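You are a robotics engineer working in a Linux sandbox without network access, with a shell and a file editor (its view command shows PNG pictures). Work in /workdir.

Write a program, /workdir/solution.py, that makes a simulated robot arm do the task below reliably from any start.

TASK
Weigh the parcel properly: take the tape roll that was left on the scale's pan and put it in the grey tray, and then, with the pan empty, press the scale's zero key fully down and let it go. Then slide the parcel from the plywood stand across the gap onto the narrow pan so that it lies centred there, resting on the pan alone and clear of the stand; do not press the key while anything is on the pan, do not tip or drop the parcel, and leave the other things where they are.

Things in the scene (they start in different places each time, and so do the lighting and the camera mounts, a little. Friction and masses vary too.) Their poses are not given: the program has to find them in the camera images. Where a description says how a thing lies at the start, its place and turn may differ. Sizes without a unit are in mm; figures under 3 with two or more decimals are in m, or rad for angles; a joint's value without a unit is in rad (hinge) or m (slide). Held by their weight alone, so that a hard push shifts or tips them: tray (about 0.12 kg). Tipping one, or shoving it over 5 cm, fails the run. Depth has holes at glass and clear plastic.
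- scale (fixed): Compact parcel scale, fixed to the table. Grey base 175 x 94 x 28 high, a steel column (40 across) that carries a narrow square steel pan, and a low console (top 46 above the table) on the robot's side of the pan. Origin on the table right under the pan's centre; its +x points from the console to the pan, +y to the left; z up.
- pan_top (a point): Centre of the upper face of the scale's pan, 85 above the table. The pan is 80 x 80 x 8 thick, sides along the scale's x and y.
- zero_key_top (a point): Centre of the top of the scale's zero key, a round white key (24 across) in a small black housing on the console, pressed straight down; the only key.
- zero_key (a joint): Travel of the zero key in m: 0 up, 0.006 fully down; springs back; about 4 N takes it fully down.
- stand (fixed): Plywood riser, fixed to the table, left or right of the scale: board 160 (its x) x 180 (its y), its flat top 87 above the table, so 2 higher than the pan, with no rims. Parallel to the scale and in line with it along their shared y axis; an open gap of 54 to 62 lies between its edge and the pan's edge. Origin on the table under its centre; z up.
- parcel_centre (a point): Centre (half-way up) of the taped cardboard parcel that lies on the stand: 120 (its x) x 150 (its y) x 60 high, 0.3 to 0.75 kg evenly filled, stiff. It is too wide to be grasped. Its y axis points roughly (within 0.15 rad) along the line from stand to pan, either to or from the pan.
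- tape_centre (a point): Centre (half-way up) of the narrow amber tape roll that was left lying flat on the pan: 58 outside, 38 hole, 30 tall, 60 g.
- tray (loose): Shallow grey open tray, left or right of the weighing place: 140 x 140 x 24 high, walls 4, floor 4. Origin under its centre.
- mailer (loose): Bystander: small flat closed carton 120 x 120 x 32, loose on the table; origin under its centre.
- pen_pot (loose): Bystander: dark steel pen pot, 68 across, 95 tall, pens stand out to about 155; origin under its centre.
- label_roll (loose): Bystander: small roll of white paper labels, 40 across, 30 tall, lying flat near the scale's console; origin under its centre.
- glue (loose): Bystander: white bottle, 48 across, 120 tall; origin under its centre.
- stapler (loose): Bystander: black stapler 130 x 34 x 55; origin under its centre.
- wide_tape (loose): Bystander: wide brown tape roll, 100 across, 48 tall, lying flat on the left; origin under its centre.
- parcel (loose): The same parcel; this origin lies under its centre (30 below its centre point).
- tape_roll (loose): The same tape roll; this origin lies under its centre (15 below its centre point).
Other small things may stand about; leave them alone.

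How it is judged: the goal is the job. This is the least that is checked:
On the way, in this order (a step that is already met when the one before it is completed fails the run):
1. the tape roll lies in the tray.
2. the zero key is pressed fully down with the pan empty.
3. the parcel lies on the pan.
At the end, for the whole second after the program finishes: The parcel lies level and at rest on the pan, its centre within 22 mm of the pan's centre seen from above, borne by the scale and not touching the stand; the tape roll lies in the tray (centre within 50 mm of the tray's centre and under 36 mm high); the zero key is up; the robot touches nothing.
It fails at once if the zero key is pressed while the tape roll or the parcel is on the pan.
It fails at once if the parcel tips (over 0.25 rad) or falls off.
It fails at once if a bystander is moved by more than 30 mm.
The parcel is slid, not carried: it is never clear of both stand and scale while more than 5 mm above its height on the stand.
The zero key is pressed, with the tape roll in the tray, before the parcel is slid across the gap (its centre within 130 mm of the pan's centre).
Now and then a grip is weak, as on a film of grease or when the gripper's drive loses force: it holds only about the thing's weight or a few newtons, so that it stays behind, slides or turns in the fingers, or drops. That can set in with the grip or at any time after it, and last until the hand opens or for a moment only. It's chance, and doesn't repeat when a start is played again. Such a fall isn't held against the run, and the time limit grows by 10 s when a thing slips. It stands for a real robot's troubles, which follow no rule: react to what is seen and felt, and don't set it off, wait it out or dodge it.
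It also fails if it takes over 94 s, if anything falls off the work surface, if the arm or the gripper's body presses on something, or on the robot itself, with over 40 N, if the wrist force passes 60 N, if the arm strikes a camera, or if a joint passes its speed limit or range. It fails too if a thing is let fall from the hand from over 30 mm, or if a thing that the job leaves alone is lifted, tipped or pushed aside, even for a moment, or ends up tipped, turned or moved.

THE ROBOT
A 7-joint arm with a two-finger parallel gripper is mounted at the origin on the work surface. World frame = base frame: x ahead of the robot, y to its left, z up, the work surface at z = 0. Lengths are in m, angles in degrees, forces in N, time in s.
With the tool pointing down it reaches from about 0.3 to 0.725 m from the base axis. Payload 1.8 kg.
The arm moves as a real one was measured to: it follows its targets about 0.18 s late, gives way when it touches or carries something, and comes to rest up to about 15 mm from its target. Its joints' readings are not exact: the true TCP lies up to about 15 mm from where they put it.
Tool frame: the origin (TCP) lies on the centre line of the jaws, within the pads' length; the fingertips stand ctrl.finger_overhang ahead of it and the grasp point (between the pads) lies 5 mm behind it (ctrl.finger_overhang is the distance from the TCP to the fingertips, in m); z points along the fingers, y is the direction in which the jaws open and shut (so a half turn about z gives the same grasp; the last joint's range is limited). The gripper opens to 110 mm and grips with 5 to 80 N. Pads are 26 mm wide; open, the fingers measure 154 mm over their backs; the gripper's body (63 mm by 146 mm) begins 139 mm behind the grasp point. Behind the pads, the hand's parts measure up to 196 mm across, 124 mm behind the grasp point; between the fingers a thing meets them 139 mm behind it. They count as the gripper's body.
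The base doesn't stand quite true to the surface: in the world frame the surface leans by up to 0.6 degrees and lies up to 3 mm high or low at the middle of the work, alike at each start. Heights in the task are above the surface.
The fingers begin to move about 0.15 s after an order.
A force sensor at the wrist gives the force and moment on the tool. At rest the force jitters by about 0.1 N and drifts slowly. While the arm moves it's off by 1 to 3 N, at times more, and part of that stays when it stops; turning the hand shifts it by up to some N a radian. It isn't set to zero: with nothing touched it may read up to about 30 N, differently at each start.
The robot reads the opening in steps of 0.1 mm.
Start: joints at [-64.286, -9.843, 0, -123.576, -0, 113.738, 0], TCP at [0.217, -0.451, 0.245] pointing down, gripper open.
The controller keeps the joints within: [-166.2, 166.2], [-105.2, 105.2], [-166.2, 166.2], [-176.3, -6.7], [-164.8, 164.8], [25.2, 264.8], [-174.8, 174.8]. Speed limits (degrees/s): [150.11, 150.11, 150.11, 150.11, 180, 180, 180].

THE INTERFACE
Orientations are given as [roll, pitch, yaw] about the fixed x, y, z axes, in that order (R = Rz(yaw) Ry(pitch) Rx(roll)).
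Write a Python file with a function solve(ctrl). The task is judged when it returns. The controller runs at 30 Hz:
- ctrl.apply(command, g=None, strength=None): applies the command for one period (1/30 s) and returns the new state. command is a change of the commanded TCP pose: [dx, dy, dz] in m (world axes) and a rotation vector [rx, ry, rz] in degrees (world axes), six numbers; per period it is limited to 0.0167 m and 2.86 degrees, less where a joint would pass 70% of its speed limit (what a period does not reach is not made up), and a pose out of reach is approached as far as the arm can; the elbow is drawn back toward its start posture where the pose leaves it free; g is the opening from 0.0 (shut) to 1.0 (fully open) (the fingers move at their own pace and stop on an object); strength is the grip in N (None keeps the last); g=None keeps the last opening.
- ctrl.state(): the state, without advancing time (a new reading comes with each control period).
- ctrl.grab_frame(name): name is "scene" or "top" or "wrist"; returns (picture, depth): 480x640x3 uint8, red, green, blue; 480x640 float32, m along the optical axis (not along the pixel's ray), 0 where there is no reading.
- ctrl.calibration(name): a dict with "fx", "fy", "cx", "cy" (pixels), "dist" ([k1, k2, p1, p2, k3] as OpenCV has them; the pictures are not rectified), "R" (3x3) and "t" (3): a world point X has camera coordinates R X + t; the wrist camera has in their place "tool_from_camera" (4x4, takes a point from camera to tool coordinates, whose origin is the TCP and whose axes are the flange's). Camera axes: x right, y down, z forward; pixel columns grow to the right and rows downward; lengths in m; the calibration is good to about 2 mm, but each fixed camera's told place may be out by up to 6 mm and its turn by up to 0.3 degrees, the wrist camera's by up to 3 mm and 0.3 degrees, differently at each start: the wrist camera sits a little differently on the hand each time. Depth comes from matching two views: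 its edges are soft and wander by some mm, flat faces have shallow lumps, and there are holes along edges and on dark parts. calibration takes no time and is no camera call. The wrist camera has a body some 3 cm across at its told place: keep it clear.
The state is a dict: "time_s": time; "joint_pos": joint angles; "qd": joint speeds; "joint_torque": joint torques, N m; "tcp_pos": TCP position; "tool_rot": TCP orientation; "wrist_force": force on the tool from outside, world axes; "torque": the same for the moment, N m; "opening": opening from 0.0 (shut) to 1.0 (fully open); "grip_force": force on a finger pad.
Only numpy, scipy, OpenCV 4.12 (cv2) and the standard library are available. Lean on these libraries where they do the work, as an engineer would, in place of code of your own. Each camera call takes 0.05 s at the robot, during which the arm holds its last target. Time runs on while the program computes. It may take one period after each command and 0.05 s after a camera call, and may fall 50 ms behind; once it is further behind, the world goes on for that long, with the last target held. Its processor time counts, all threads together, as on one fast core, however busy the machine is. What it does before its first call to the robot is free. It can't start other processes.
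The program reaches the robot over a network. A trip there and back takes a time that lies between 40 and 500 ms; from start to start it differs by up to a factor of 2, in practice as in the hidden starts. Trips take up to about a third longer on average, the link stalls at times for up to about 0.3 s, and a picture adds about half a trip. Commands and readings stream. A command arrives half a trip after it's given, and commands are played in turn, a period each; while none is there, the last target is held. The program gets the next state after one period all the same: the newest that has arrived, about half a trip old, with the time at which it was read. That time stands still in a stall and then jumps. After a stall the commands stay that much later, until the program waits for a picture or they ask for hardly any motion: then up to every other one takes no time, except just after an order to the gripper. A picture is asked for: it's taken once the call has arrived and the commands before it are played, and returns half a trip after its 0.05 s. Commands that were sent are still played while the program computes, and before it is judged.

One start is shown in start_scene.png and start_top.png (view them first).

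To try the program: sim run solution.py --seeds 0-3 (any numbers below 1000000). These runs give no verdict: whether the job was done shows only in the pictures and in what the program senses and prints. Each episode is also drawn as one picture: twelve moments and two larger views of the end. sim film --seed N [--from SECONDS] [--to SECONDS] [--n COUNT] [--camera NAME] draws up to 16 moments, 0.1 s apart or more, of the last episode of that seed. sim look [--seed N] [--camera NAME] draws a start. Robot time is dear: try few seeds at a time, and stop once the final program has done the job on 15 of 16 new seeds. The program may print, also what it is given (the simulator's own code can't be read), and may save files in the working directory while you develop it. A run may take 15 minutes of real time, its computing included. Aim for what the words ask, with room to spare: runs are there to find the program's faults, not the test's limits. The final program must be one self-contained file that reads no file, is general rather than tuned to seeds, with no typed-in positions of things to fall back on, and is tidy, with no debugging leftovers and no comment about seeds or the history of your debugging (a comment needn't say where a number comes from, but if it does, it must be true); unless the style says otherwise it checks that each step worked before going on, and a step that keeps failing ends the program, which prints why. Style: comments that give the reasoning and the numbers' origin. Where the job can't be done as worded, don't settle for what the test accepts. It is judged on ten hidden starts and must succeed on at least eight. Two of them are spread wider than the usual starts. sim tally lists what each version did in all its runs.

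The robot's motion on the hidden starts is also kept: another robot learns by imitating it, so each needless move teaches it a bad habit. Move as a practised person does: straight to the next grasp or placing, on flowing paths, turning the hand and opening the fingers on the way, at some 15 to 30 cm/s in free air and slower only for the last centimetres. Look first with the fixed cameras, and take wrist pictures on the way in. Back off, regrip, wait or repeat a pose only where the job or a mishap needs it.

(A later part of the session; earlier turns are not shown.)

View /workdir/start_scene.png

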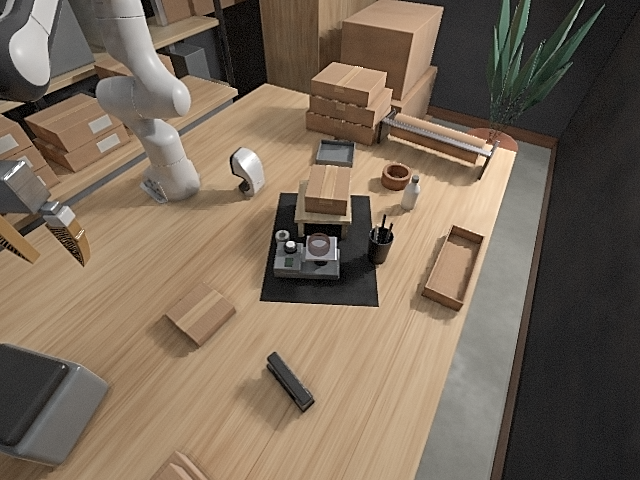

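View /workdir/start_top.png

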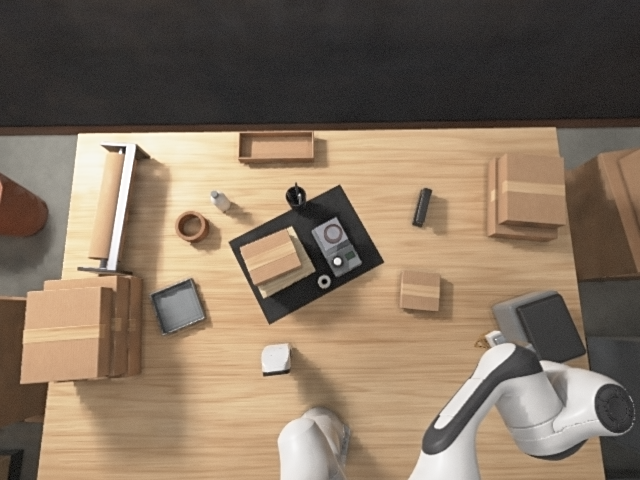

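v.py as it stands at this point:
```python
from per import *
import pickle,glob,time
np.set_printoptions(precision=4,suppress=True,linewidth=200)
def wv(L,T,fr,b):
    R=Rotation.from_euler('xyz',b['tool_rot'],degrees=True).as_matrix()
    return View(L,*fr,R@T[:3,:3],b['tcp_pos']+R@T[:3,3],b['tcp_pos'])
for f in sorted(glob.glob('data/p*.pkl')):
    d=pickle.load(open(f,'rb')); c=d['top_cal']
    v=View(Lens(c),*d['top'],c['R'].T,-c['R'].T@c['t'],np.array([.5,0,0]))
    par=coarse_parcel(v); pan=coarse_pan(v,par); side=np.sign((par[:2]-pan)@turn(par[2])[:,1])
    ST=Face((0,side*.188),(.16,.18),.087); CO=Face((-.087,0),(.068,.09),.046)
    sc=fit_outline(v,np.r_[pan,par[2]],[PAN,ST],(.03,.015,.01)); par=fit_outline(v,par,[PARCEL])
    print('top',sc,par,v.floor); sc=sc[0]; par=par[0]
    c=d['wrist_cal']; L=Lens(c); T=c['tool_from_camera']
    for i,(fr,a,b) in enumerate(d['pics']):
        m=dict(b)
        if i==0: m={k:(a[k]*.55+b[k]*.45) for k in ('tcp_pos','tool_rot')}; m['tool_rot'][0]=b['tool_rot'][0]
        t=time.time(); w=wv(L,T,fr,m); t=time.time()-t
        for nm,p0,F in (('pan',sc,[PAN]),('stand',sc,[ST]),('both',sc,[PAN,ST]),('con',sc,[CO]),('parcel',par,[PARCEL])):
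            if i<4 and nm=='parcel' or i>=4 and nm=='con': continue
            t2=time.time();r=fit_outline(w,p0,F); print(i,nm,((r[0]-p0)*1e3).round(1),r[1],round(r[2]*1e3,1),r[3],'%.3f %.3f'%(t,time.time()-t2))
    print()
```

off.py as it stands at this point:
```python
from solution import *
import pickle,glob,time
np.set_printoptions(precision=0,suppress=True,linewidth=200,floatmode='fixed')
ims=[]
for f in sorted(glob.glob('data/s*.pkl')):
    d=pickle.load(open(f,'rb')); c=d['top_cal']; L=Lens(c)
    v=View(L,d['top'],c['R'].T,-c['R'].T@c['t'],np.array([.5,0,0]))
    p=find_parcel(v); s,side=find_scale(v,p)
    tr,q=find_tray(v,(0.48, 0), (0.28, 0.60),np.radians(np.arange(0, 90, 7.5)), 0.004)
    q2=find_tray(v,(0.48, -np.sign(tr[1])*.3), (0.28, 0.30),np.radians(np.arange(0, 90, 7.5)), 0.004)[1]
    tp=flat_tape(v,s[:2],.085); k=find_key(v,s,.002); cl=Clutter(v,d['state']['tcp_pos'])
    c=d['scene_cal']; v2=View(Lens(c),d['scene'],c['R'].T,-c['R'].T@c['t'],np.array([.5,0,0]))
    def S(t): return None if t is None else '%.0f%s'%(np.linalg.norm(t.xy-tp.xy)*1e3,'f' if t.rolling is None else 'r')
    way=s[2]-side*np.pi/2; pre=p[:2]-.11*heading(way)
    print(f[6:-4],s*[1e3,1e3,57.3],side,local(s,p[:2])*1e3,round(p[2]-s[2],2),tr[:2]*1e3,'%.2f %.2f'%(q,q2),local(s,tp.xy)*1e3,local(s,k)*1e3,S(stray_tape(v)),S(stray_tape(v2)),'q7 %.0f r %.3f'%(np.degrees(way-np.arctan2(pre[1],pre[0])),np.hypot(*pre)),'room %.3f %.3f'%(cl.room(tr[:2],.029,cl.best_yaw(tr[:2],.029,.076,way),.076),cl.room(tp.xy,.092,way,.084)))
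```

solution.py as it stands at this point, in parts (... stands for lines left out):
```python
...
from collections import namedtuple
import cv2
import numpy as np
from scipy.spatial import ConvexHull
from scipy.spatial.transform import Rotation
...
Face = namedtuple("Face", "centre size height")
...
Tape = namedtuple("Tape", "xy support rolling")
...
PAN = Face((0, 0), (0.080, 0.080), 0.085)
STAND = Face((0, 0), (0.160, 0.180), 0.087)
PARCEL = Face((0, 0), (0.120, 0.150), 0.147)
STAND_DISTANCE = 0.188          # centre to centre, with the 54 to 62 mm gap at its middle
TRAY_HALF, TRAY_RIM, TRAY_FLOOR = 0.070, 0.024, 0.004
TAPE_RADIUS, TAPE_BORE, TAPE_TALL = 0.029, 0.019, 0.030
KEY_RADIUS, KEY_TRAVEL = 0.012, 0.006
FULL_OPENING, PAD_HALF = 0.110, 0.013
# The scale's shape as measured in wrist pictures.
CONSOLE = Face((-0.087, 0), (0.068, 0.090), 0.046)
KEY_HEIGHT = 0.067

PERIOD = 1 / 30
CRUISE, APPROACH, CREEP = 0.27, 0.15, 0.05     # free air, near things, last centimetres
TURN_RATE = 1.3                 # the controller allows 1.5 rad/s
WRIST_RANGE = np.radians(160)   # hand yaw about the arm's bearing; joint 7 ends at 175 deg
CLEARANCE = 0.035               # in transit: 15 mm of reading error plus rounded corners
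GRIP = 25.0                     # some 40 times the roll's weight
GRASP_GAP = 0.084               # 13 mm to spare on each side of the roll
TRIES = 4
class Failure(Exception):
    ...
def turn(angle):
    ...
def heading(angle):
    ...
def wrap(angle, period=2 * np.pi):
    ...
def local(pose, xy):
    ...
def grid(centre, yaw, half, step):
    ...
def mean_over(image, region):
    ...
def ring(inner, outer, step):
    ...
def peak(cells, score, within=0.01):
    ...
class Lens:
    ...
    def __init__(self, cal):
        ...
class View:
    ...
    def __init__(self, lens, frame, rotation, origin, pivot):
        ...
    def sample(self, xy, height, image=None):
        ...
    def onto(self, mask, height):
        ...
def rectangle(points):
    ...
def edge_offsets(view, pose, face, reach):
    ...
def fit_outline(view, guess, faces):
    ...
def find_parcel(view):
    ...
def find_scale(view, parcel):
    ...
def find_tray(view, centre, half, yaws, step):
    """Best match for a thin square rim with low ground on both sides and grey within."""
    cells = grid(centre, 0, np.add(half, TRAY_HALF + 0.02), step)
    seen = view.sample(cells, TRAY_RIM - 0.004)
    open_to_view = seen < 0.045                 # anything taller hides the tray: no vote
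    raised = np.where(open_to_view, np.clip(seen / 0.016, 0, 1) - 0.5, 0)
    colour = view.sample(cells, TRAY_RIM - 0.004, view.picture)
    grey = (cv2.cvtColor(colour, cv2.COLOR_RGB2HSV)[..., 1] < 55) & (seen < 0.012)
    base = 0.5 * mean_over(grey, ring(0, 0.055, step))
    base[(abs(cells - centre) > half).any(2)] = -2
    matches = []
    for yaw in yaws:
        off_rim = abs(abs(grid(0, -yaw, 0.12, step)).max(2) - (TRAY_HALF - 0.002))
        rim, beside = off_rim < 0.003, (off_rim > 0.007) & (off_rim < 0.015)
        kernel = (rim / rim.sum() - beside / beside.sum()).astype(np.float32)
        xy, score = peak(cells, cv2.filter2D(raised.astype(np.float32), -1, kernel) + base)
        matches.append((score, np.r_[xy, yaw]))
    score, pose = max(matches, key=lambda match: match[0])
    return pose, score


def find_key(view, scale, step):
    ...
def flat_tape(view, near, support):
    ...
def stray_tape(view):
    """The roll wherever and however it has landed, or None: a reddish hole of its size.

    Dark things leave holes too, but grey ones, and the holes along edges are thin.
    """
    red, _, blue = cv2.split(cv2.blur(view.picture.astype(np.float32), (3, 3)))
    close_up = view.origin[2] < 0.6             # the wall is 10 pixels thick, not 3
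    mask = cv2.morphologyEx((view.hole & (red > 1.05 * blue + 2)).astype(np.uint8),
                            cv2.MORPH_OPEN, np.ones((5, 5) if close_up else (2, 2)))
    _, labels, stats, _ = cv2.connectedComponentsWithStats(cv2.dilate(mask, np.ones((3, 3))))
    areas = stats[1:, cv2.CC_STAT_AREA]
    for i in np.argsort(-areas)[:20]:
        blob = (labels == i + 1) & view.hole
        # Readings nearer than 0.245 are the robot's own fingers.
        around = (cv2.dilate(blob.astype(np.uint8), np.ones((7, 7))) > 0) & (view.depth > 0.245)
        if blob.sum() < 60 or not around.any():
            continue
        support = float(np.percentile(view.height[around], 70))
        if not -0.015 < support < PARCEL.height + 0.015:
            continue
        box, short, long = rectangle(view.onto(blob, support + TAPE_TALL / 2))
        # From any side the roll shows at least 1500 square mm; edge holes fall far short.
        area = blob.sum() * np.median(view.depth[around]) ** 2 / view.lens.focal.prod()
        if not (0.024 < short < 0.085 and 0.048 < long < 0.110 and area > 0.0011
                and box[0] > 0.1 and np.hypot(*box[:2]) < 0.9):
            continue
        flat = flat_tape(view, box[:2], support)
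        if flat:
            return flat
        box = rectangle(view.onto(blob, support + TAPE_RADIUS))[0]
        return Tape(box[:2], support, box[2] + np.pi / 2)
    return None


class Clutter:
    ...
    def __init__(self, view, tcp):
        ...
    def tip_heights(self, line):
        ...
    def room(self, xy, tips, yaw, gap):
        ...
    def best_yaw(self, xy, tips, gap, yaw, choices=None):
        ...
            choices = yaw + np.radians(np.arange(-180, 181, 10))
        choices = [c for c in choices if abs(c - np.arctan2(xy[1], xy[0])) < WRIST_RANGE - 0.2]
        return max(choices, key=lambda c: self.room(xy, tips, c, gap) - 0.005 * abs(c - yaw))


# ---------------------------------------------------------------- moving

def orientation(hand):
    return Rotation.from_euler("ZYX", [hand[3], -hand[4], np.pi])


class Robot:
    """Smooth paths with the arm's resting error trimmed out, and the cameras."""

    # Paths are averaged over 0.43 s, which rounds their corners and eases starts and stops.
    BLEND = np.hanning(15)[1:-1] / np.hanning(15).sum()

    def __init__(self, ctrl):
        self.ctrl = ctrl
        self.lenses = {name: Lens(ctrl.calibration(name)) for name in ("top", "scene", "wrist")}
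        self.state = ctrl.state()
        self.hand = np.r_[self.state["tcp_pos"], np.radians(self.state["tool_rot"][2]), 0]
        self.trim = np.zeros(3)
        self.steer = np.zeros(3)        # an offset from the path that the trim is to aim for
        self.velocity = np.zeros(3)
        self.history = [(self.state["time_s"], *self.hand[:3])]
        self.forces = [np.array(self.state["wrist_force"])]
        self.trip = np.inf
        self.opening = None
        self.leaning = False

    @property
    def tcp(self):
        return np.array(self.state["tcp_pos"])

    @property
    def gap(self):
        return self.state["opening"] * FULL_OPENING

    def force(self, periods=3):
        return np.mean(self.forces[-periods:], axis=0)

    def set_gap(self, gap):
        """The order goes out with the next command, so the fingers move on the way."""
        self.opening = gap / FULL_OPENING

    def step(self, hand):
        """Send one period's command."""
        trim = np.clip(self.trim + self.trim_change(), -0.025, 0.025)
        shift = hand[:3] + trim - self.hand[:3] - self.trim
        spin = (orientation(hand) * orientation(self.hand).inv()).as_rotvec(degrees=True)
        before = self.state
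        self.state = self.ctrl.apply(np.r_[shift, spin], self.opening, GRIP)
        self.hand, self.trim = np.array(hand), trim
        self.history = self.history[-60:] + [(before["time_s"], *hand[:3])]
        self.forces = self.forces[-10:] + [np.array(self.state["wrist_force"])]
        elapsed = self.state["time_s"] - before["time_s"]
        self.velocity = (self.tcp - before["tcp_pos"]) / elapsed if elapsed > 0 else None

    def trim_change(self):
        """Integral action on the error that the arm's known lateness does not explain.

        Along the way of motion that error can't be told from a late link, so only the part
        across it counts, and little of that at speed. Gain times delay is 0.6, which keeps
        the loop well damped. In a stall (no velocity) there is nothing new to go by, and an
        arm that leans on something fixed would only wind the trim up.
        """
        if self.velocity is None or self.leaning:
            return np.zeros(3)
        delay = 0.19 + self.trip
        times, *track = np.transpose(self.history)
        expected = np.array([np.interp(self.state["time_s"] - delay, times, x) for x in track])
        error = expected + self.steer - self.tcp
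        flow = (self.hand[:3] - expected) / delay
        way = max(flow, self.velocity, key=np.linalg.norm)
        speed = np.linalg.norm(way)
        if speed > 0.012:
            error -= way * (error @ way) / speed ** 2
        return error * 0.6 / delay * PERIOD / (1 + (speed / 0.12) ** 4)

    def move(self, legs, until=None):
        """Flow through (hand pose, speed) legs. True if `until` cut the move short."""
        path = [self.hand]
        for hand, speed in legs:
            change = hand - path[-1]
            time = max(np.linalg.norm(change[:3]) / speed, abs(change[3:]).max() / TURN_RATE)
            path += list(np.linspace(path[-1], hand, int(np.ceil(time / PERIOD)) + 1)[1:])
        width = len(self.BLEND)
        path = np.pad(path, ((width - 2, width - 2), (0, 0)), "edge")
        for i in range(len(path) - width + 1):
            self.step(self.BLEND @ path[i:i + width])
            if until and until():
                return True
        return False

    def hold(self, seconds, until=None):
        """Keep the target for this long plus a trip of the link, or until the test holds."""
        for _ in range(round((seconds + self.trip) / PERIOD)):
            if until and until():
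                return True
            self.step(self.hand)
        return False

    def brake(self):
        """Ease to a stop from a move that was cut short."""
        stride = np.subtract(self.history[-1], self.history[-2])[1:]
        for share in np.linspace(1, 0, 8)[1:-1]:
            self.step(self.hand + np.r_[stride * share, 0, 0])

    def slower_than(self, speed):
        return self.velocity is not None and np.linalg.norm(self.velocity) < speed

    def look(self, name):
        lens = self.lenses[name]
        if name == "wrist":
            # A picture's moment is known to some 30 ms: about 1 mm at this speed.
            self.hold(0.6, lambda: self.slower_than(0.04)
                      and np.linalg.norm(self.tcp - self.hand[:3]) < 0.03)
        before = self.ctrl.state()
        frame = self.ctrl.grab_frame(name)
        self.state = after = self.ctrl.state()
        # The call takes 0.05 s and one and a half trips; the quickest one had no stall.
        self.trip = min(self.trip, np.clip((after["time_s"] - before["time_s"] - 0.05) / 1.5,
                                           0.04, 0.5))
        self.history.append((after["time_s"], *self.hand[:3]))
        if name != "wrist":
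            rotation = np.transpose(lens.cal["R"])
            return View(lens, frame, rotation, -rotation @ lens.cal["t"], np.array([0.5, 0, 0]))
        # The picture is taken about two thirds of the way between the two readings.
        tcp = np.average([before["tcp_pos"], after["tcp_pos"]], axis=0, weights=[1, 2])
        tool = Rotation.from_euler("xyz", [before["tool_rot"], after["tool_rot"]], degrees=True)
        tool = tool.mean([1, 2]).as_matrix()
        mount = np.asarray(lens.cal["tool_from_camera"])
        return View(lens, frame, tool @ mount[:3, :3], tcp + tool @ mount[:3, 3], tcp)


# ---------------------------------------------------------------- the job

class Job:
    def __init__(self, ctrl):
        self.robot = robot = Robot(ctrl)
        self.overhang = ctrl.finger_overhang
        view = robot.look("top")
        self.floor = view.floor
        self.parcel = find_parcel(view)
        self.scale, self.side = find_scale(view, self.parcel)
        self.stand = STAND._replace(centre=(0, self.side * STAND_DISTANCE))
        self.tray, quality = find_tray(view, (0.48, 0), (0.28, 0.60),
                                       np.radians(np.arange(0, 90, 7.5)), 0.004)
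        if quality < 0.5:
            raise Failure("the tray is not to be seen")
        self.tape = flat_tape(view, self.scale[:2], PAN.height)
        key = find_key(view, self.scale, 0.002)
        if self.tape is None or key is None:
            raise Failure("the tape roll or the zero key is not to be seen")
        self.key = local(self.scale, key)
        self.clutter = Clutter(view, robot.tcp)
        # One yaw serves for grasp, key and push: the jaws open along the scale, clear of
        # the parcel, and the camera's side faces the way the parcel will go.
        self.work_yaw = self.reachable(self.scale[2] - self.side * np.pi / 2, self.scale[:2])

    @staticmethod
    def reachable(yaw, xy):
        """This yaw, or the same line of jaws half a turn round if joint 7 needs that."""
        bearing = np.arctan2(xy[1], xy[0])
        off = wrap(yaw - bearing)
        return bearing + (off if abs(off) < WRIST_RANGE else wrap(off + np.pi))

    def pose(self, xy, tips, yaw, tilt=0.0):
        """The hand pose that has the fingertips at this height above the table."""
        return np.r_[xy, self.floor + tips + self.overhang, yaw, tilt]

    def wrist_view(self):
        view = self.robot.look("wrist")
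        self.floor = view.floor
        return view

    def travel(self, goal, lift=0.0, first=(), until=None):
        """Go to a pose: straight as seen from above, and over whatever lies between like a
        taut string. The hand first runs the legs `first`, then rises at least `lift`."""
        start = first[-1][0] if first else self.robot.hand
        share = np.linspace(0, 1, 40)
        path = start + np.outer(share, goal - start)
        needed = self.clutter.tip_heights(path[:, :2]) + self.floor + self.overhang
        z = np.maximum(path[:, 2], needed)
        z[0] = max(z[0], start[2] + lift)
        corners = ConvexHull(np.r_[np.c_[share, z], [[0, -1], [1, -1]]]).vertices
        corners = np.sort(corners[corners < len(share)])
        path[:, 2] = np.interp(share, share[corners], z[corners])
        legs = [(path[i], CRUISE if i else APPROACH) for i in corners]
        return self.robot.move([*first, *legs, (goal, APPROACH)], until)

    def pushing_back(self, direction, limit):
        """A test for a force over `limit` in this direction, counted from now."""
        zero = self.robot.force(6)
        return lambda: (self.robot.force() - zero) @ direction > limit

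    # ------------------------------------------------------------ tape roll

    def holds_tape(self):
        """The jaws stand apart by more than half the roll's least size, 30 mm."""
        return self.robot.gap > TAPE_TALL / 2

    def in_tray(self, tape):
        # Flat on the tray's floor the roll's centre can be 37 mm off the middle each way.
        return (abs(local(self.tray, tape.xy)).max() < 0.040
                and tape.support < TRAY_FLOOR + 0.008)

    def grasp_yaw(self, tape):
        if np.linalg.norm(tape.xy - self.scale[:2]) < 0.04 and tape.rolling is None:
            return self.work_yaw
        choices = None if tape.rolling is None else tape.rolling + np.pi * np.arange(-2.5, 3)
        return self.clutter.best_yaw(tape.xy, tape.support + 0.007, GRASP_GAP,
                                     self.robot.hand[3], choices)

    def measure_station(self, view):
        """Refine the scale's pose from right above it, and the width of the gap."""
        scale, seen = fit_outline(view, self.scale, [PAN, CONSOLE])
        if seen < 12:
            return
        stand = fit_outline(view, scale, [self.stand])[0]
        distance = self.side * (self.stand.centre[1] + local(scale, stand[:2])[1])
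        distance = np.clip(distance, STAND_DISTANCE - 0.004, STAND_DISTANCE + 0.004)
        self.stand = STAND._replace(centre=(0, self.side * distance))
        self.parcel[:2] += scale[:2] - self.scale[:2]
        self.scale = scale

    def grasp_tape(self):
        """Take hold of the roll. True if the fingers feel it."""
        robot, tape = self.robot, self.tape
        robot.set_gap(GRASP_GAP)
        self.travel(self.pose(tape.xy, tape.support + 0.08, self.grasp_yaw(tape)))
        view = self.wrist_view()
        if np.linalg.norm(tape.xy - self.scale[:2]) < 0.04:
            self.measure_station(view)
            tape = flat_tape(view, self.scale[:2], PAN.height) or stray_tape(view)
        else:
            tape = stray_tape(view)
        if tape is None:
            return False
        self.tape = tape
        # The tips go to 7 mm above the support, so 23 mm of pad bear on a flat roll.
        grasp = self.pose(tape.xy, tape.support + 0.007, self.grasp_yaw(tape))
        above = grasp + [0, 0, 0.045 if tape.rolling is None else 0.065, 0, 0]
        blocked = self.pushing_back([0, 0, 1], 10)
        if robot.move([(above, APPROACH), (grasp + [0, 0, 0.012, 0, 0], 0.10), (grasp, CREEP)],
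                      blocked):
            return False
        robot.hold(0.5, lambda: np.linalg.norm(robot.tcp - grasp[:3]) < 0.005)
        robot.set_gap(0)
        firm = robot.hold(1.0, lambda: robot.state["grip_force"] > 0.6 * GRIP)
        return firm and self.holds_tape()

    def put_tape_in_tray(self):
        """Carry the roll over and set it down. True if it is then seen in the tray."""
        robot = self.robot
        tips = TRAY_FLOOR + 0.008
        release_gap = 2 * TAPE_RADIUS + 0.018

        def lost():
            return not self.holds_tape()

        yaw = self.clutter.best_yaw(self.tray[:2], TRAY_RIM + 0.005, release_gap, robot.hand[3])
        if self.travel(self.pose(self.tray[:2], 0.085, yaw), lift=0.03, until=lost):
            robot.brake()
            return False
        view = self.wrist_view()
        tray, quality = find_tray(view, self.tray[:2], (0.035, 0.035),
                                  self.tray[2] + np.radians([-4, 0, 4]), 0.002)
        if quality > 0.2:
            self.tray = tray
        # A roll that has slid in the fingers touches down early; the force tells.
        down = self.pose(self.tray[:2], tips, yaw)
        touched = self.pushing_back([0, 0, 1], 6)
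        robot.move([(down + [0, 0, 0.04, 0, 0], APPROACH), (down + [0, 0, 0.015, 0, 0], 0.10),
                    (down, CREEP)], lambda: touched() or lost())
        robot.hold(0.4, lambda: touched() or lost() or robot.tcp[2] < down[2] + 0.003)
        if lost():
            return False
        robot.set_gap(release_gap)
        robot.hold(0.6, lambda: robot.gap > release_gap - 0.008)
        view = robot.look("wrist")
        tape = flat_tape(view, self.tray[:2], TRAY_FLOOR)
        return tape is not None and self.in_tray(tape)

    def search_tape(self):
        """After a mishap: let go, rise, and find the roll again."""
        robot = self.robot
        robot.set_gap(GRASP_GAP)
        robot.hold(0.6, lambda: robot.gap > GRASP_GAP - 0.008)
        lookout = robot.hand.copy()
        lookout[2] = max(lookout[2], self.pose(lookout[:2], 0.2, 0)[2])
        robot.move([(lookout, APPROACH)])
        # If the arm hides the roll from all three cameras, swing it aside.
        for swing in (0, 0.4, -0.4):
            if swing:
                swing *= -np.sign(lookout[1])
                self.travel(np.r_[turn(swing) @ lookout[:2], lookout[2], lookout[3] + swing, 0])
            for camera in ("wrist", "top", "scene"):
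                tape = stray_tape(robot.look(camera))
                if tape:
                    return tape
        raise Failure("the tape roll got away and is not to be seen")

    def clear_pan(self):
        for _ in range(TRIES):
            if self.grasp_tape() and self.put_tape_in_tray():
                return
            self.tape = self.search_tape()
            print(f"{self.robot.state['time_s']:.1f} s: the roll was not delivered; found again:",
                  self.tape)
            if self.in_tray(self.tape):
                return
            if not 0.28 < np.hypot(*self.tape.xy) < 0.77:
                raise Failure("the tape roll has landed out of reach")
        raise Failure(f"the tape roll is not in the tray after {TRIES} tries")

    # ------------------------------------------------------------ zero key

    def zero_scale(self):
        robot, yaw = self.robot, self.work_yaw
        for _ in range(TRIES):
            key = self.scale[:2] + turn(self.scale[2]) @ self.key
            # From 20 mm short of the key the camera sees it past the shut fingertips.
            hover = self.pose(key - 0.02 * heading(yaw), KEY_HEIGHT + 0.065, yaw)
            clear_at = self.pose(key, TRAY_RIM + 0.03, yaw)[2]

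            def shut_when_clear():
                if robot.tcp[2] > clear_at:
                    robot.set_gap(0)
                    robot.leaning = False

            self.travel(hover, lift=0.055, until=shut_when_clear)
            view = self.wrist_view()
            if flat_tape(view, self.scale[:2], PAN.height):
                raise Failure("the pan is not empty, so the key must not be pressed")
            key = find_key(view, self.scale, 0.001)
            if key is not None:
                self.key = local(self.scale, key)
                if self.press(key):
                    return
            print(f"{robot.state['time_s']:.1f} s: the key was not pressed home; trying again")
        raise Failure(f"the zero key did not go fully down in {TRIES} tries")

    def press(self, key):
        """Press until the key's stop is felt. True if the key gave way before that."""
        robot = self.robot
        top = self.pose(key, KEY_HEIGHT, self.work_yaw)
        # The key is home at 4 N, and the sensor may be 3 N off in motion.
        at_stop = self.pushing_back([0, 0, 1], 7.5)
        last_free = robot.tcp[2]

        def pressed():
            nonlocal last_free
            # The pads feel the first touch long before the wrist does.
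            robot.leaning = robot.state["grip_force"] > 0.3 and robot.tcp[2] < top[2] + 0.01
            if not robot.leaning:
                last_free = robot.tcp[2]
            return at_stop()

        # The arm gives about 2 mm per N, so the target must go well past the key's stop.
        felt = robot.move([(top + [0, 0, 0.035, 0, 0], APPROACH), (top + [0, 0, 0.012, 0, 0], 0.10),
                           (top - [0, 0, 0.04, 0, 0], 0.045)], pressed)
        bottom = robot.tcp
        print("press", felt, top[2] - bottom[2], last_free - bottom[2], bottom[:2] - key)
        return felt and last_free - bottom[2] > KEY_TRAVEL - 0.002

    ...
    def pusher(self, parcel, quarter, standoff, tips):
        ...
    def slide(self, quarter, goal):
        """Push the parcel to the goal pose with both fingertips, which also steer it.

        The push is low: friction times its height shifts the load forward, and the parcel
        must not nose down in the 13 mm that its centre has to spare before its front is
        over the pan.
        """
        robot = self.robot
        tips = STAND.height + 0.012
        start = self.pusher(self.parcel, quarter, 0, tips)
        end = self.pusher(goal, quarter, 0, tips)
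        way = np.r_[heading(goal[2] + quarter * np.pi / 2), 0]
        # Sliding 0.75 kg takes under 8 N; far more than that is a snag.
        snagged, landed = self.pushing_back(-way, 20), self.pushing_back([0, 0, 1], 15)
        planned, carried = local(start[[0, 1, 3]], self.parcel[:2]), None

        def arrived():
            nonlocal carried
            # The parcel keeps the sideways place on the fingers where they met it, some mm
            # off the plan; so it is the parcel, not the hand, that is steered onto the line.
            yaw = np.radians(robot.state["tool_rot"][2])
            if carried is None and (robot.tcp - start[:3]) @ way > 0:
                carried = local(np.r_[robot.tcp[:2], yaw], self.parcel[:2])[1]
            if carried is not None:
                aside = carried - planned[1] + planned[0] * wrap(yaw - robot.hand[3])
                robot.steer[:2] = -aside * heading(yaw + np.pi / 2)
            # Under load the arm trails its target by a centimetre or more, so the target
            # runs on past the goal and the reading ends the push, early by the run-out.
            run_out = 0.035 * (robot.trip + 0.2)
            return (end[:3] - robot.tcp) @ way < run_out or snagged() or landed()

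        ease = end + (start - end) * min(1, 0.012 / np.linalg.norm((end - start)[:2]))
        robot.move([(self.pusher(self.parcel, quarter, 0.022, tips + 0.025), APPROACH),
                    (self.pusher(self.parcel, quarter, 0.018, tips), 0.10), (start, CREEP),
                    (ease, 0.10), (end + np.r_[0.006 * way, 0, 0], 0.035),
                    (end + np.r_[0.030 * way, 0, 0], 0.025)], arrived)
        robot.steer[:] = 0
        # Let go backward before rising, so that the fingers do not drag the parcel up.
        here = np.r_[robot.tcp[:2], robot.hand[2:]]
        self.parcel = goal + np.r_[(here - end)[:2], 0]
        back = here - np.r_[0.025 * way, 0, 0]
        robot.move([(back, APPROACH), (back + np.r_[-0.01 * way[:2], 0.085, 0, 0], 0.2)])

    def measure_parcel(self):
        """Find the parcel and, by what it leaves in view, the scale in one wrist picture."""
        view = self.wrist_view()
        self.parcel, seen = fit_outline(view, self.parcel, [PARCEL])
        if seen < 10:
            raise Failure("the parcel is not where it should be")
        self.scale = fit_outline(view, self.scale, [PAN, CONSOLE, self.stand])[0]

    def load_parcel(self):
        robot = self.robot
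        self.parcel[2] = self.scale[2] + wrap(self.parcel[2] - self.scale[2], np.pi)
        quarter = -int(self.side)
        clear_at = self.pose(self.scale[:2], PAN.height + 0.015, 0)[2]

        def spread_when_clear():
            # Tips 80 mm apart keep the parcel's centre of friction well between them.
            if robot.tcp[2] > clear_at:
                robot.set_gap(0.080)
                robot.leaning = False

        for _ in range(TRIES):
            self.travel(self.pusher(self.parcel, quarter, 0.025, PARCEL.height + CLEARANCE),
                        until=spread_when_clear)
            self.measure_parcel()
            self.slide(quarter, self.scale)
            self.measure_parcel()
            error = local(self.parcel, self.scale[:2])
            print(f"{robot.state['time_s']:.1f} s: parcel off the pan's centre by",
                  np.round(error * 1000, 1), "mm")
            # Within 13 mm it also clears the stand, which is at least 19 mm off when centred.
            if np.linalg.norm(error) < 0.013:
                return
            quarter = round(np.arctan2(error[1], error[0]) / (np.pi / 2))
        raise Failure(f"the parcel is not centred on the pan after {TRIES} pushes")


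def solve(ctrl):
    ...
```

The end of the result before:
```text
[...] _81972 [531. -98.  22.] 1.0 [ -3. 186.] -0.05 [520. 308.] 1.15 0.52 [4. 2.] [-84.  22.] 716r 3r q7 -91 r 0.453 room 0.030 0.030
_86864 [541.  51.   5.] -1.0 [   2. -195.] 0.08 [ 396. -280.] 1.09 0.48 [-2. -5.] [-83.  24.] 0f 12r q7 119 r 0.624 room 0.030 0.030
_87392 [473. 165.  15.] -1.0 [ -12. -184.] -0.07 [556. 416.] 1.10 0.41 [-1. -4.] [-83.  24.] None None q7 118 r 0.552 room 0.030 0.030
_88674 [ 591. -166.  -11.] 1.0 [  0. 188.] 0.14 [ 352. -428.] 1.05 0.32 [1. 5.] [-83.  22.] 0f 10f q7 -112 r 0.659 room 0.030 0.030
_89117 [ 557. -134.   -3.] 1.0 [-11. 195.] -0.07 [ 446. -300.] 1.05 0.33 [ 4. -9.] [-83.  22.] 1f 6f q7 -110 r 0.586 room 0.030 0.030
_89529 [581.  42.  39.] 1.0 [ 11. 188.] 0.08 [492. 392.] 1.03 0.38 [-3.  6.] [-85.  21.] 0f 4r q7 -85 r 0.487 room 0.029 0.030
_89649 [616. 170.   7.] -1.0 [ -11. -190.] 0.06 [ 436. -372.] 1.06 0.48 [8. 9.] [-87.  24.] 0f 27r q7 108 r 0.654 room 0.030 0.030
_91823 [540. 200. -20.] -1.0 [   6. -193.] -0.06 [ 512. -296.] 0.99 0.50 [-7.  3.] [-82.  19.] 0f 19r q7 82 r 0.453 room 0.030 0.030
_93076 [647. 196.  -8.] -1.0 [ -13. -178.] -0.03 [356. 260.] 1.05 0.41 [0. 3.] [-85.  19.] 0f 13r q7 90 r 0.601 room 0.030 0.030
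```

```bash
cd /workdir; cat > v.py <<'E'
from solution import *
import pickle
ims=[]
for f in ('87392','81972','89529'):
    d=pickle.load(open('data/s_%s.pkl'%f,'rb')); im=d['top'][0][...,::-1].copy(); h=im.copy(); h[d['top'][1]<=0]=(0,255,0); ims.append(np.vstack([im,h]))
    c=d['top_cal'];v=View(Lens(c),d['top'],c['R'].T,-c['R'].T@c['t'],np.array([.5,0,0])); print(stray_tape(v))
    s,_=find_scale(v,find_parcel(v)); t=flat_tape(v,s[:2],.085); g=grid(t.xy,0,.03,.002); m=np.isnan(v.sample(g,.1)); print(v.sample(g,.1,v.picture)[m].mean(0))
cv2.imwrite('m.png',np.hstack(ims))
E
python3 v.py
```

View /workdir/m.png

```text
None
[103.3087886   99.02612827  98.13301663]
Tape(xy=array([ 0.23434623, -0.74513513]), support=0.15524767339229584, rolling=np.float64(2.802299006494864))
[90.10679612 79.84466019 76.6723301 ]
Tape(xy=array([0.57435111, 0.04454903]), support=0.08454016596078873, rolling=None)
[120.88888889 110.76122931 106.64539007]
```

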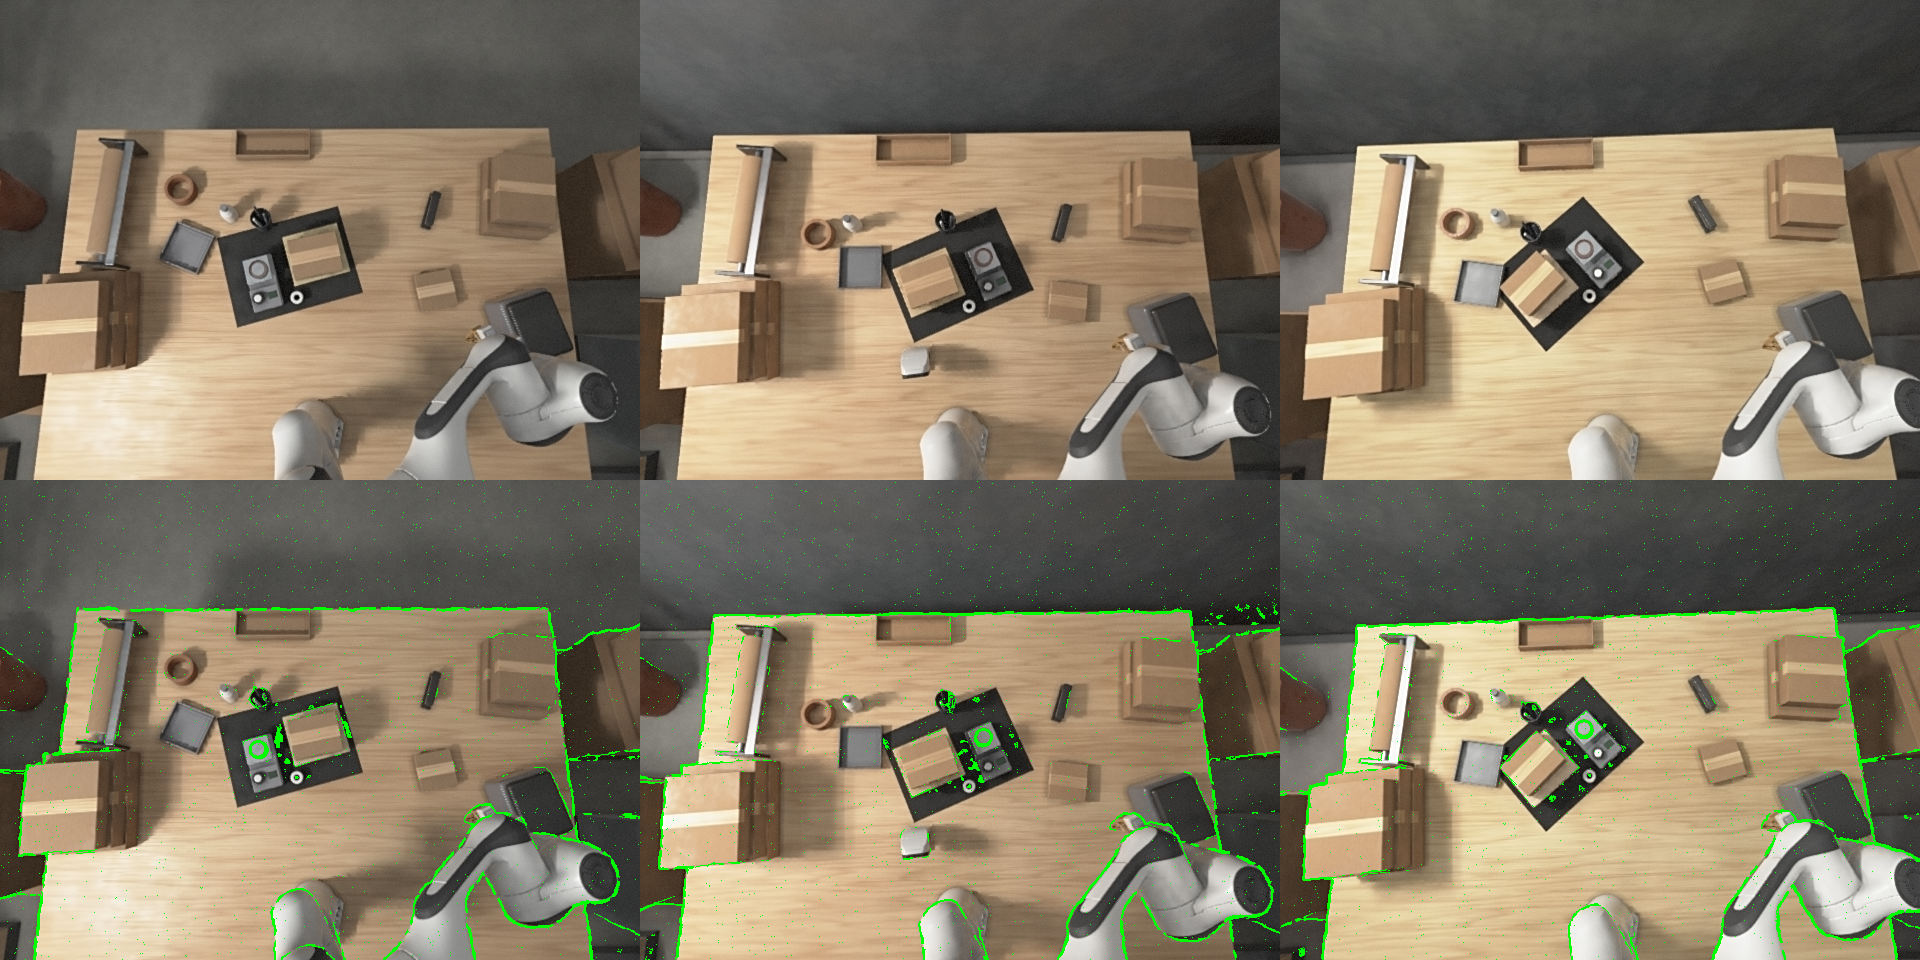

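```bash
cd /workdir; cat ed.py - > e1.py <<'E'
rep('''        support = float(np.percentile(view.height[around], 70))
        if not -0.015 < support < PARCEL.height + 0.015:
            continue
''','''        lowest, support, highest = np.percentile(view.height[around], [5, 70, 95])
        if lowest < -0.02 or highest > PARCEL.height + 0.03:    # the table's edge, or the arm
            continue
''')
rep("base = 0.5 * mean_over(grey","base = 0.3 * mean_over(grey")
rep("if quality > 0.2:\n            self.tray","if quality > 0.35:\n            self.tray")
between('''    def travel(''','''        share = np''','''    def travel(self, goal, lift=0.0, until=None):
        """Go to a pose: straight as seen from above, and over whatever lies between like a
        taut string, after rising by at least `lift`. True if `until` cut it short."""
        start = self.robot.hand
''')
rep("[*first, *legs, (goal, APPROACH)]","[*legs, (goal, APPROACH)]")
between('''    def holds_tape''','''    def measure_station''','''    def holds_tape(self):
        """The jaws stand apart by more than half the roll's least size, 30 mm."""
        return self.robot.gap > TAPE_TALL / 2

    def in_tray(self, tape):
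        # On the tray's floor the roll's centre is at most 37 mm off the middle each way.
        return (abs(local(self.tray, tape.xy)).max() < 0.040
                and tape.support < TRAY_FLOOR + 0.008)

    def on_pan(self, tape):
        return (np.linalg.norm(tape.xy - self.scale[:2]) < 0.04 and tape.rolling is None
                and abs(tape.support - PAN.height) < 0.01)

    def grasp_for(self, tape):
        """The hand pose that takes the roll across its diameter.

        On a flat roll the tips go to 7 mm above the support, so 23 mm of pad bear; on one
        that stands on its rim, to 10 mm below its axis.
        """
        if tape.rolling is None:
            tips, choices = tape.support + 0.007, None
        else:
            tips = tape.support + TAPE_RADIUS - 0.010
            choices = tape.rolling + np.pi * np.arange(-2.5, 3)
        yaw = (self.work_yaw if self.on_pan(tape) else
               self.clutter.best_yaw(tape.xy, tips, GRASP_GAP, self.robot.hand[3], choices))
        return self.pose(tape.xy, tips, yaw)

''')
between('''    def grasp_tape''','''    # ------------------------------------------------------------ zero key''','''    def grasp_tape(self):
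        """Take hold of the roll. True if the fingers feel it."""
        robot, tape = self.robot, self.tape
        robot.set_gap(GRASP_GAP)
        self.travel(self.grasp_for(tape) + up(0.073))
        view = self.wrist_view()
        if self.on_pan(tape):
            self.measure_station(view)
            tape = flat_tape(view, self.scale[:2], PAN.height) or stray_tape(view)
        else:
            tape = stray_tape(view)
        if tape is None:
            return False
        self.tape = tape
        grasp = self.grasp_for(tape)
        if robot.move([(grasp + up(0.048), APPROACH), (grasp + up(0.012), CLOSE), (grasp, CREEP)],
                      self.pushing_back([0, 0, 1], 10)):
            return False
        robot.hold(0.5, lambda: np.linalg.norm(robot.tcp - grasp[:3]) < 0.005)
        for _ in range(2):
            robot.set_gap(0)
            if robot.hold(0.7, lambda: robot.state["grip_force"] > 0.6 * GRIP):
                return self.holds_tape()
            print(f"{robot.state['time_s']:.1f} s: the grip is weak; gripping again")
            self.let_go(GRASP_GAP)
        return False

    def let_go(self, gap):
        self.robot.set_gap(gap)
        self.robot.hold(0.6, lambda: self.robot.gap > gap - 0.008)

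    def placing(self, yaw):
        """The hand pose that has the held roll on the middle of the tray's floor."""
        if self.tape.rolling is None:
            return self.pose(self.tray[:2], TRAY_FLOOR + 0.007, yaw)
        # A roll taken off its rim is set down leaning 0.65 rad, past the 0.48 rad at which
        # it topples, so that it ends up flat. Its centre is 4 mm beyond the TCP, and is
        # then 32 mm above its lowest point.
        xy = self.tray[:2] + 0.005 * heading(yaw)
        return np.r_[xy, self.floor + TRAY_FLOOR + 0.032 + 0.004, yaw, 0.65]

    def placing_yaw(self):
        xy, yaw = self.tray[:2], self.robot.hand[3]
        if self.tape.rolling is None:
            return self.clutter.best_yaw(xy, TRAY_RIM + 0.005, RELEASE_GAP, yaw)
        # The leaning hand needs low ground behind it, and leans inward to stay in reach.
        choices = np.arctan2(xy[1], xy[0]) + np.radians(np.arange(-90, 91, 15))
        behind = self.clutter.tip_heights(xy - 0.13 * heading(choices).T)
        return choices[np.argmin(behind + 0.01 * abs(choices - yaw))]

    def put_tape_in_tray(self):
        """Carry the roll over and set it down. True if it is then seen flat in the tray."""
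        robot = self.robot

        def lost():
            if robot.state["grip_force"] > 0.2:
                self.tape = self.tape._replace(xy=robot.tcp[:2])        # last felt here
            return not self.holds_tape()

        yaw = self.placing_yaw()
        if self.travel(self.placing(yaw) + up(0.074), lift=0.03, until=lost):
            robot.brake()
            return False
        tray, quality = find_tray(self.wrist_view(), self.tray[:2], (0.035, 0.035),
                                  self.tray[2] + np.radians([-4, 0, 4]), 0.002)
        if quality > 0.35:
            self.tray = tray
        # A roll that has slid in the fingers touches down early; the force tells.
        down, touched = self.placing(yaw), self.pushing_back([0, 0, 1], 5)
        robot.move([(down + up(0.04), APPROACH), (down + up(0.015), CLOSE), (down, CREEP)],
                   lambda: touched() or lost())
        robot.hold(0.3, lambda: touched() or lost() or robot.tcp[2] < down[2] + 0.004)
        if lost():
            return False
        self.let_go(RELEASE_GAP)
        tape = flat_tape(robot.look("wrist"), self.tray[:2], TRAY_FLOOR)
        return tape is not None and self.in_tray(tape)

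    def search_tape(self):
        """After a mishap: rise over where the roll was last known, and find it again."""
        robot = self.robot
        self.let_go(GRASP_GAP)
        # The wrist camera sees best ahead of the fingers, so they stop 50 mm short.
        yaw = robot.hand[3]
        lookout = self.pose(self.tape.xy - 0.05 * heading(yaw), 0.2, yaw)
        self.travel(lookout, lift=0.055 * (robot.hand[2] < self.floor + 0.12))
        # If the arm hides the roll from all three cameras, swing it aside.
        for swing in np.array([0, -0.4, 0.4]) * np.sign(lookout[1]):
            if swing:
                self.travel(np.r_[turn(swing) @ lookout[:2], lookout[2], yaw + swing, 0])
            for camera in ("wrist", "top", "scene"):
                view = robot.look(camera)
                tape = stray_tape(view) or flat_tape(view, self.scale[:2], PAN.height)
                if tape:
                    return tape
        raise Failure("the tape roll got away and is not to be seen")

    def clear_pan(self):
        for _ in range(TRIES):
            if self.grasp_tape() and self.put_tape_in_tray():
                return
            was_on_rim = self.tape.rolling is not None
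            self.tape = tape = self.search_tape()
            print(f"{self.robot.state['time_s']:.1f} s: the roll was found again at",
                  tape.xy.round(3), "lying flat" if tape.rolling is None else "not lying flat")
            # A roll that stands in the tray gets one try at laying it flat.
            if self.in_tray(tape) and (tape.rolling is None or was_on_rim):
                return
            if not 0.28 < np.hypot(*tape.xy) < 0.77:
                raise Failure("the tape roll has landed out of reach")
        raise Failure(f"the tape roll is not in the tray after {TRIES} tries")

''')
rep('''def orientation(hand):''','''def up(height):
    return np.array([0, 0, height, 0, 0])


def orientation(hand):''')
rep("CRUISE, APPROACH, CREEP = 0.27, 0.15, 0.05     # free air, near things, last centimetres","CRUISE, APPROACH = 0.27, 0.16   # speeds in free air and on the way in or out\nCLOSE, CREEP = 0.10, 0.05       # speeds over the last centimetres and the very last one")
rep("TRIES = 4","RELEASE_GAP = 0.076             # the fingers stay 20 mm from the tray's walls\nTRIES = 4")
rep('''        felt = robot.move([(top + [0, 0, 0.035, 0, 0], APPROACH), (top + [0, 0, 0.012, 0, 0], 0.10),
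                           (top - [0, 0, 0.04, 0, 0], 0.045)], pressed)
        bottom = robot.tcp
        print("press", felt, top[2] - bottom[2], last_free - bottom[2], bottom[:2] - key)
        return felt and last_free - bottom[2] > KEY_TRAVEL - 0.002
''','''        felt = robot.move([(top + up(0.035), APPROACH), (top + up(0.012), CLOSE),
                           (top - up(0.040), 0.045)], pressed)
        travel = last_free - robot.tcp[2]
        print(f"{robot.state['time_s']:.1f} s: key gave {travel * 1000:.0f} mm,",
              "stop felt" if felt else "no stop felt")
        return felt and travel > KEY_TRAVEL - 0.002
''')
rep('''            print(f"{robot.state['time_s']:.1f} s: the key was not pressed home; trying again")
''','')
rep("0.018, tips), 0.10)","0.018, tips), CLOSE)")
rep('''            # Within 13 mm it also clears the stand, which is at least 19 mm off when centred.
            if np.linalg.norm(error) < 0.013:
                return
            quarter = round(np.arctan2(error[1], error[0]) / (np.pi / 2))
''','''            # The limits leave 5 mm or more for error in the picture.
            if np.linalg.norm(error) < 0.015 and self.gap_to_stand() > 0.005:
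                return
            quarter = round(np.arctan2(error[1], error[0]) / (np.pi / 2))
            behind = self.pusher(self.parcel, quarter, 0.025, 0)
            if quarter % 2 == 0 and self.clutter.room(behind[:2], STAND.height, behind[3],
                                                      PUSH_GAP) < 0.01:
                raise Failure("the parcel is off centre and there is no room to push it back")
''')
rep('''    def load_parcel''','''    def gap_to_stand(self):
        corners = np.array([[1, 1], [1, -1], [-1, 1], [-1, -1]]) * PARCEL.size / 2
        corners = local(self.scale, corners @ turn(self.parcel[2]).T + self.parcel[:2])
        return abs(self.stand.centre[1]) - STAND.size[1] / 2 - max(self.side * corners[:, 1])

    def load_parcel''')
rep('''            # Tips 80 mm apart keep the parcel's centre of friction well between them.
''','')
rep("robot.set_gap(0.080)","robot.set_gap(PUSH_GAP)")
rep("TRIES = 4","PUSH_GAP = 0.080                # keeps the parcel's centre of friction well between the tips\nTRIES = 4")
open('solution.py','w').write(s)
E
python3 e1.py; python3 off.py | awk '{print}' | grep -oE "[01]\.[0-9]{2} [01]\.[0-9]{2} |\] [^ ]+ [^ ]+ q7" | paste - - | tr '\n' ' '
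cat > hook.py <<'E'
_H=dict(n=0,done=False,open=0,stood=False)
def HOOK(s,cmd,g,f):
    st=s.c.state()
    if not _H['done'] and g==0 and st['grip_force']>15:
        _H['n']+=1
        if _H['n']>[14,22,30,38,46,26][int(s.pics[0][1][0].sum())%6]: _H['done']=True; _H['open']=7; print('DROP',st['time_s'],st['tcp_pos'])
    if _H['open']>0: _H['open']-=1; return cmd,0.62,f
    return cmd,g,f
E
cat solution.py rec_tail.py hook.py > drop.py; rm data/r*.pkl; sim run drop.py --seeds 25-30
```

```text
0.93 0.29 	] 0f 6r q7 0.89 0.32 	] 0f None q7 0.92 0.32 	] 1f 6r q7 0.83 0.33 	] 1f 32r q7 0.89 0.33 	] 1f 14r q7 0.93 0.30 	] 0f 9r q7 0.85 0.30 	] 1f 3f q7 0.97 0.32 	] 0f 8f q7 0.95 0.32 	] 0f 14r q7 0.86 0.33 	] 0f 18r q7 0.90 0.28 	] 0f 18r q7 0.81 0.28 	] 0f 7f q7 0.89 0.33 	] 0f 9r q7 0.91 0.32 	] 0f 20r q7 0.84 0.33 	] 1f 11r q7 0.95 0.32 	] 0f 11r q7 0.84 0.31 	] 0f 13r q7 0.86 0.26 	] 0f 20r q7 0.94 0.34 	] 0f 20r q7 0.85 0.24 	] 0f None q7 0.87 0.30 	] 0f 9f q7 0.86 0.34 	] 1f 13r q7 0.89 0.28 	] 0f 4f q7 0.83 0.35 	] 0f 18r q7 0.88 0.27 	] 0f 5f q7 0.87 0.33 	] 0f None q7 0.90 0.35 	] 0f 11f q7 0.86 0.30 	] 0f 6f q7 0.92 0.34 	] 1f 13r q7 0.88 0.31 	] 0f 4f q7 0.86 0.35 	] 0f 7r q7 0.92 0.19 	] 0f 17r q7 0.87 0.32 	] 0f 16f q7 0.82 0.34 	] 0f 22r q7 0.88 0.31 	] 0f 16f q7 0.89 0.35 	] 0f 4f q7 0.82 0.31 	] 0f 4r q7 0.90 0.32 	] 0f 12r q7 0.87 0.23 	] 0f 11f q7 0.95 0.36 	] 0f 3r q7 0.89 0.32 	] 0f 12r q7 0.91 0.28 	] None None q7 0.85 0.23 	] 0f 10f q7 0.85 0.23 	] 1f 6f q7 0.83 0.28 	] 0f 4r q7 0.86 0.31 	] 0f 27r q7 0.79 0.33 	] 0f 19r q7 0.85 0.27 	] 0f 13r q7 seed 25: ran (27.54 s, 0.16 s of it while the program computed)
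  peaks (forces smoothed over 0.04 s; joint_speed as a share of its limit): {'wrist_N': 12.01, 'joint_speed': 0.21}
  printed:
    DROP 6.075 [0.58024037 0.18212251 0.14246607]
    9.2 s: the roll was found again at [0.477 0.24 ] lying flat
    18.9 s: key gave 8 mm, stop felt
    26.2 s: parcel off the pan's centre by [5.9 0.5] mm
    Done: roll in the tray, scale zeroed, parcel on the pan.
    data/r69070.pkl trip 0.04
seed 26: ran (21.46 s, 0.21 s of it while the program computed)
  peaks (forces smoothed over 0.04 s; joint_speed as a share of its limit): {'wrist_N': 17.99, 'joint_speed': 0.4}
  printed:
    DROP 5.275 [ 0.58095154 -0.16951342  0.14212806]
    8.4 s: the roll was found again at [ 0.49 -0.19] not lying flat
    12.4 s: the roll was found again at [ 0.489 -0.19 ] not lying flat
    16.2 s: the roll was found again at [ 0.489 -0.19 ] not lying flat
    20.1 s: the roll was found again at [ 0.489 -0.19 ] not lying flat
    Stopped: the tape roll is not in the tray after 4 tries
    data/r05613.pkl trip 0.055533333333332276
seed 27: ran (28.14 s, 0.16 s of it while the program computed)
  peaks (forces smoothed over 0.04 s; joint_speed as a share of its limit): {'wrist_N': 21.04, 'joint_speed': 0.38}
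  printed:
    DROP 5.6167 [0.54225393 0.15342134 0.11011727]
    8.5 s: the roll was found again at [0.531 0.167] lying flat
    18.5 s: key gave 7 mm, stop felt
    26.8 s: parcel off the pan's centre by [ 3.  -0.6] mm
    Done: roll in the tray, scale zeroed, parcel on the pan.
    data/r56820.pkl trip 0.044399999999998836
seed 28: ran (15.18 s, 0.17 s of it while the program computed)
  peaks (forces smoothed over 0.04 s; joint_speed as a share of its limit): {'wrist_N': 2.06, 'joint_speed': 0.2}
  printed:
    7.6 s: the roll was found again at [0.631 0.091] lying flat
    DROP 11.3917 [0.61681512 0.01401066 0.20577111]
    13.9 s: the roll was found again at [ 0.763 -0.232] lying flat
    Stopped: the tape roll has landed out of reach
    data/r85321.pkl trip 0.055533333333333317
seed 29: ran (15.44 s, 0.15 s of it while the program computed)
  peaks (forces smoothed over 0.04 s; joint_speed as a share of its limit): {'wrist_N': 3.33, 'joint_speed': 0.25}
  printed:
    DROP 6.1583 [0.59378631 0.2091436  0.13897376]
    Stopped: the tape roll got away and is not to be seen
    data/r76981.pkl trip 0.04
seed 30: ran (20.81 s, 0.13 s of it while the program computed)
  peaks (forces smoothed over 0.04 s; joint_speed as a share of its limit): {'wrist_N': 13.31, 'joint_speed': 0.26}
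  printed:
    DROP 5.5333 [ 0.50967969 -0.30820963  0.13116954]
    8.4 s: the roll was found again at [ 0.456 -0.429] lying flat
    11.8 s: key gave 8 mm, stop felt
    19.5 s: parcel off the pan's centre by [-0.5 -2.2] mm
    Done: roll in the tray, scale zeroed, parcel on the pan.
    data/r48919.pkl trip 0.049999999999999996
seed 25 drawn, picture: /workdir/pics/film_77_25.png
seed 26 drawn, picture: /workdir/pics/film_77_26.png
seed 27 drawn, picture: /workdir/pics/film_77_27.png
seed 28 drawn, picture: /workdir/pics/film_77_28.png
seed 29 drawn, picture: /workdir/pics/film_77_29.png
seed 30 drawn, picture: /workdir/pics/film_77_30.png
6 run
```

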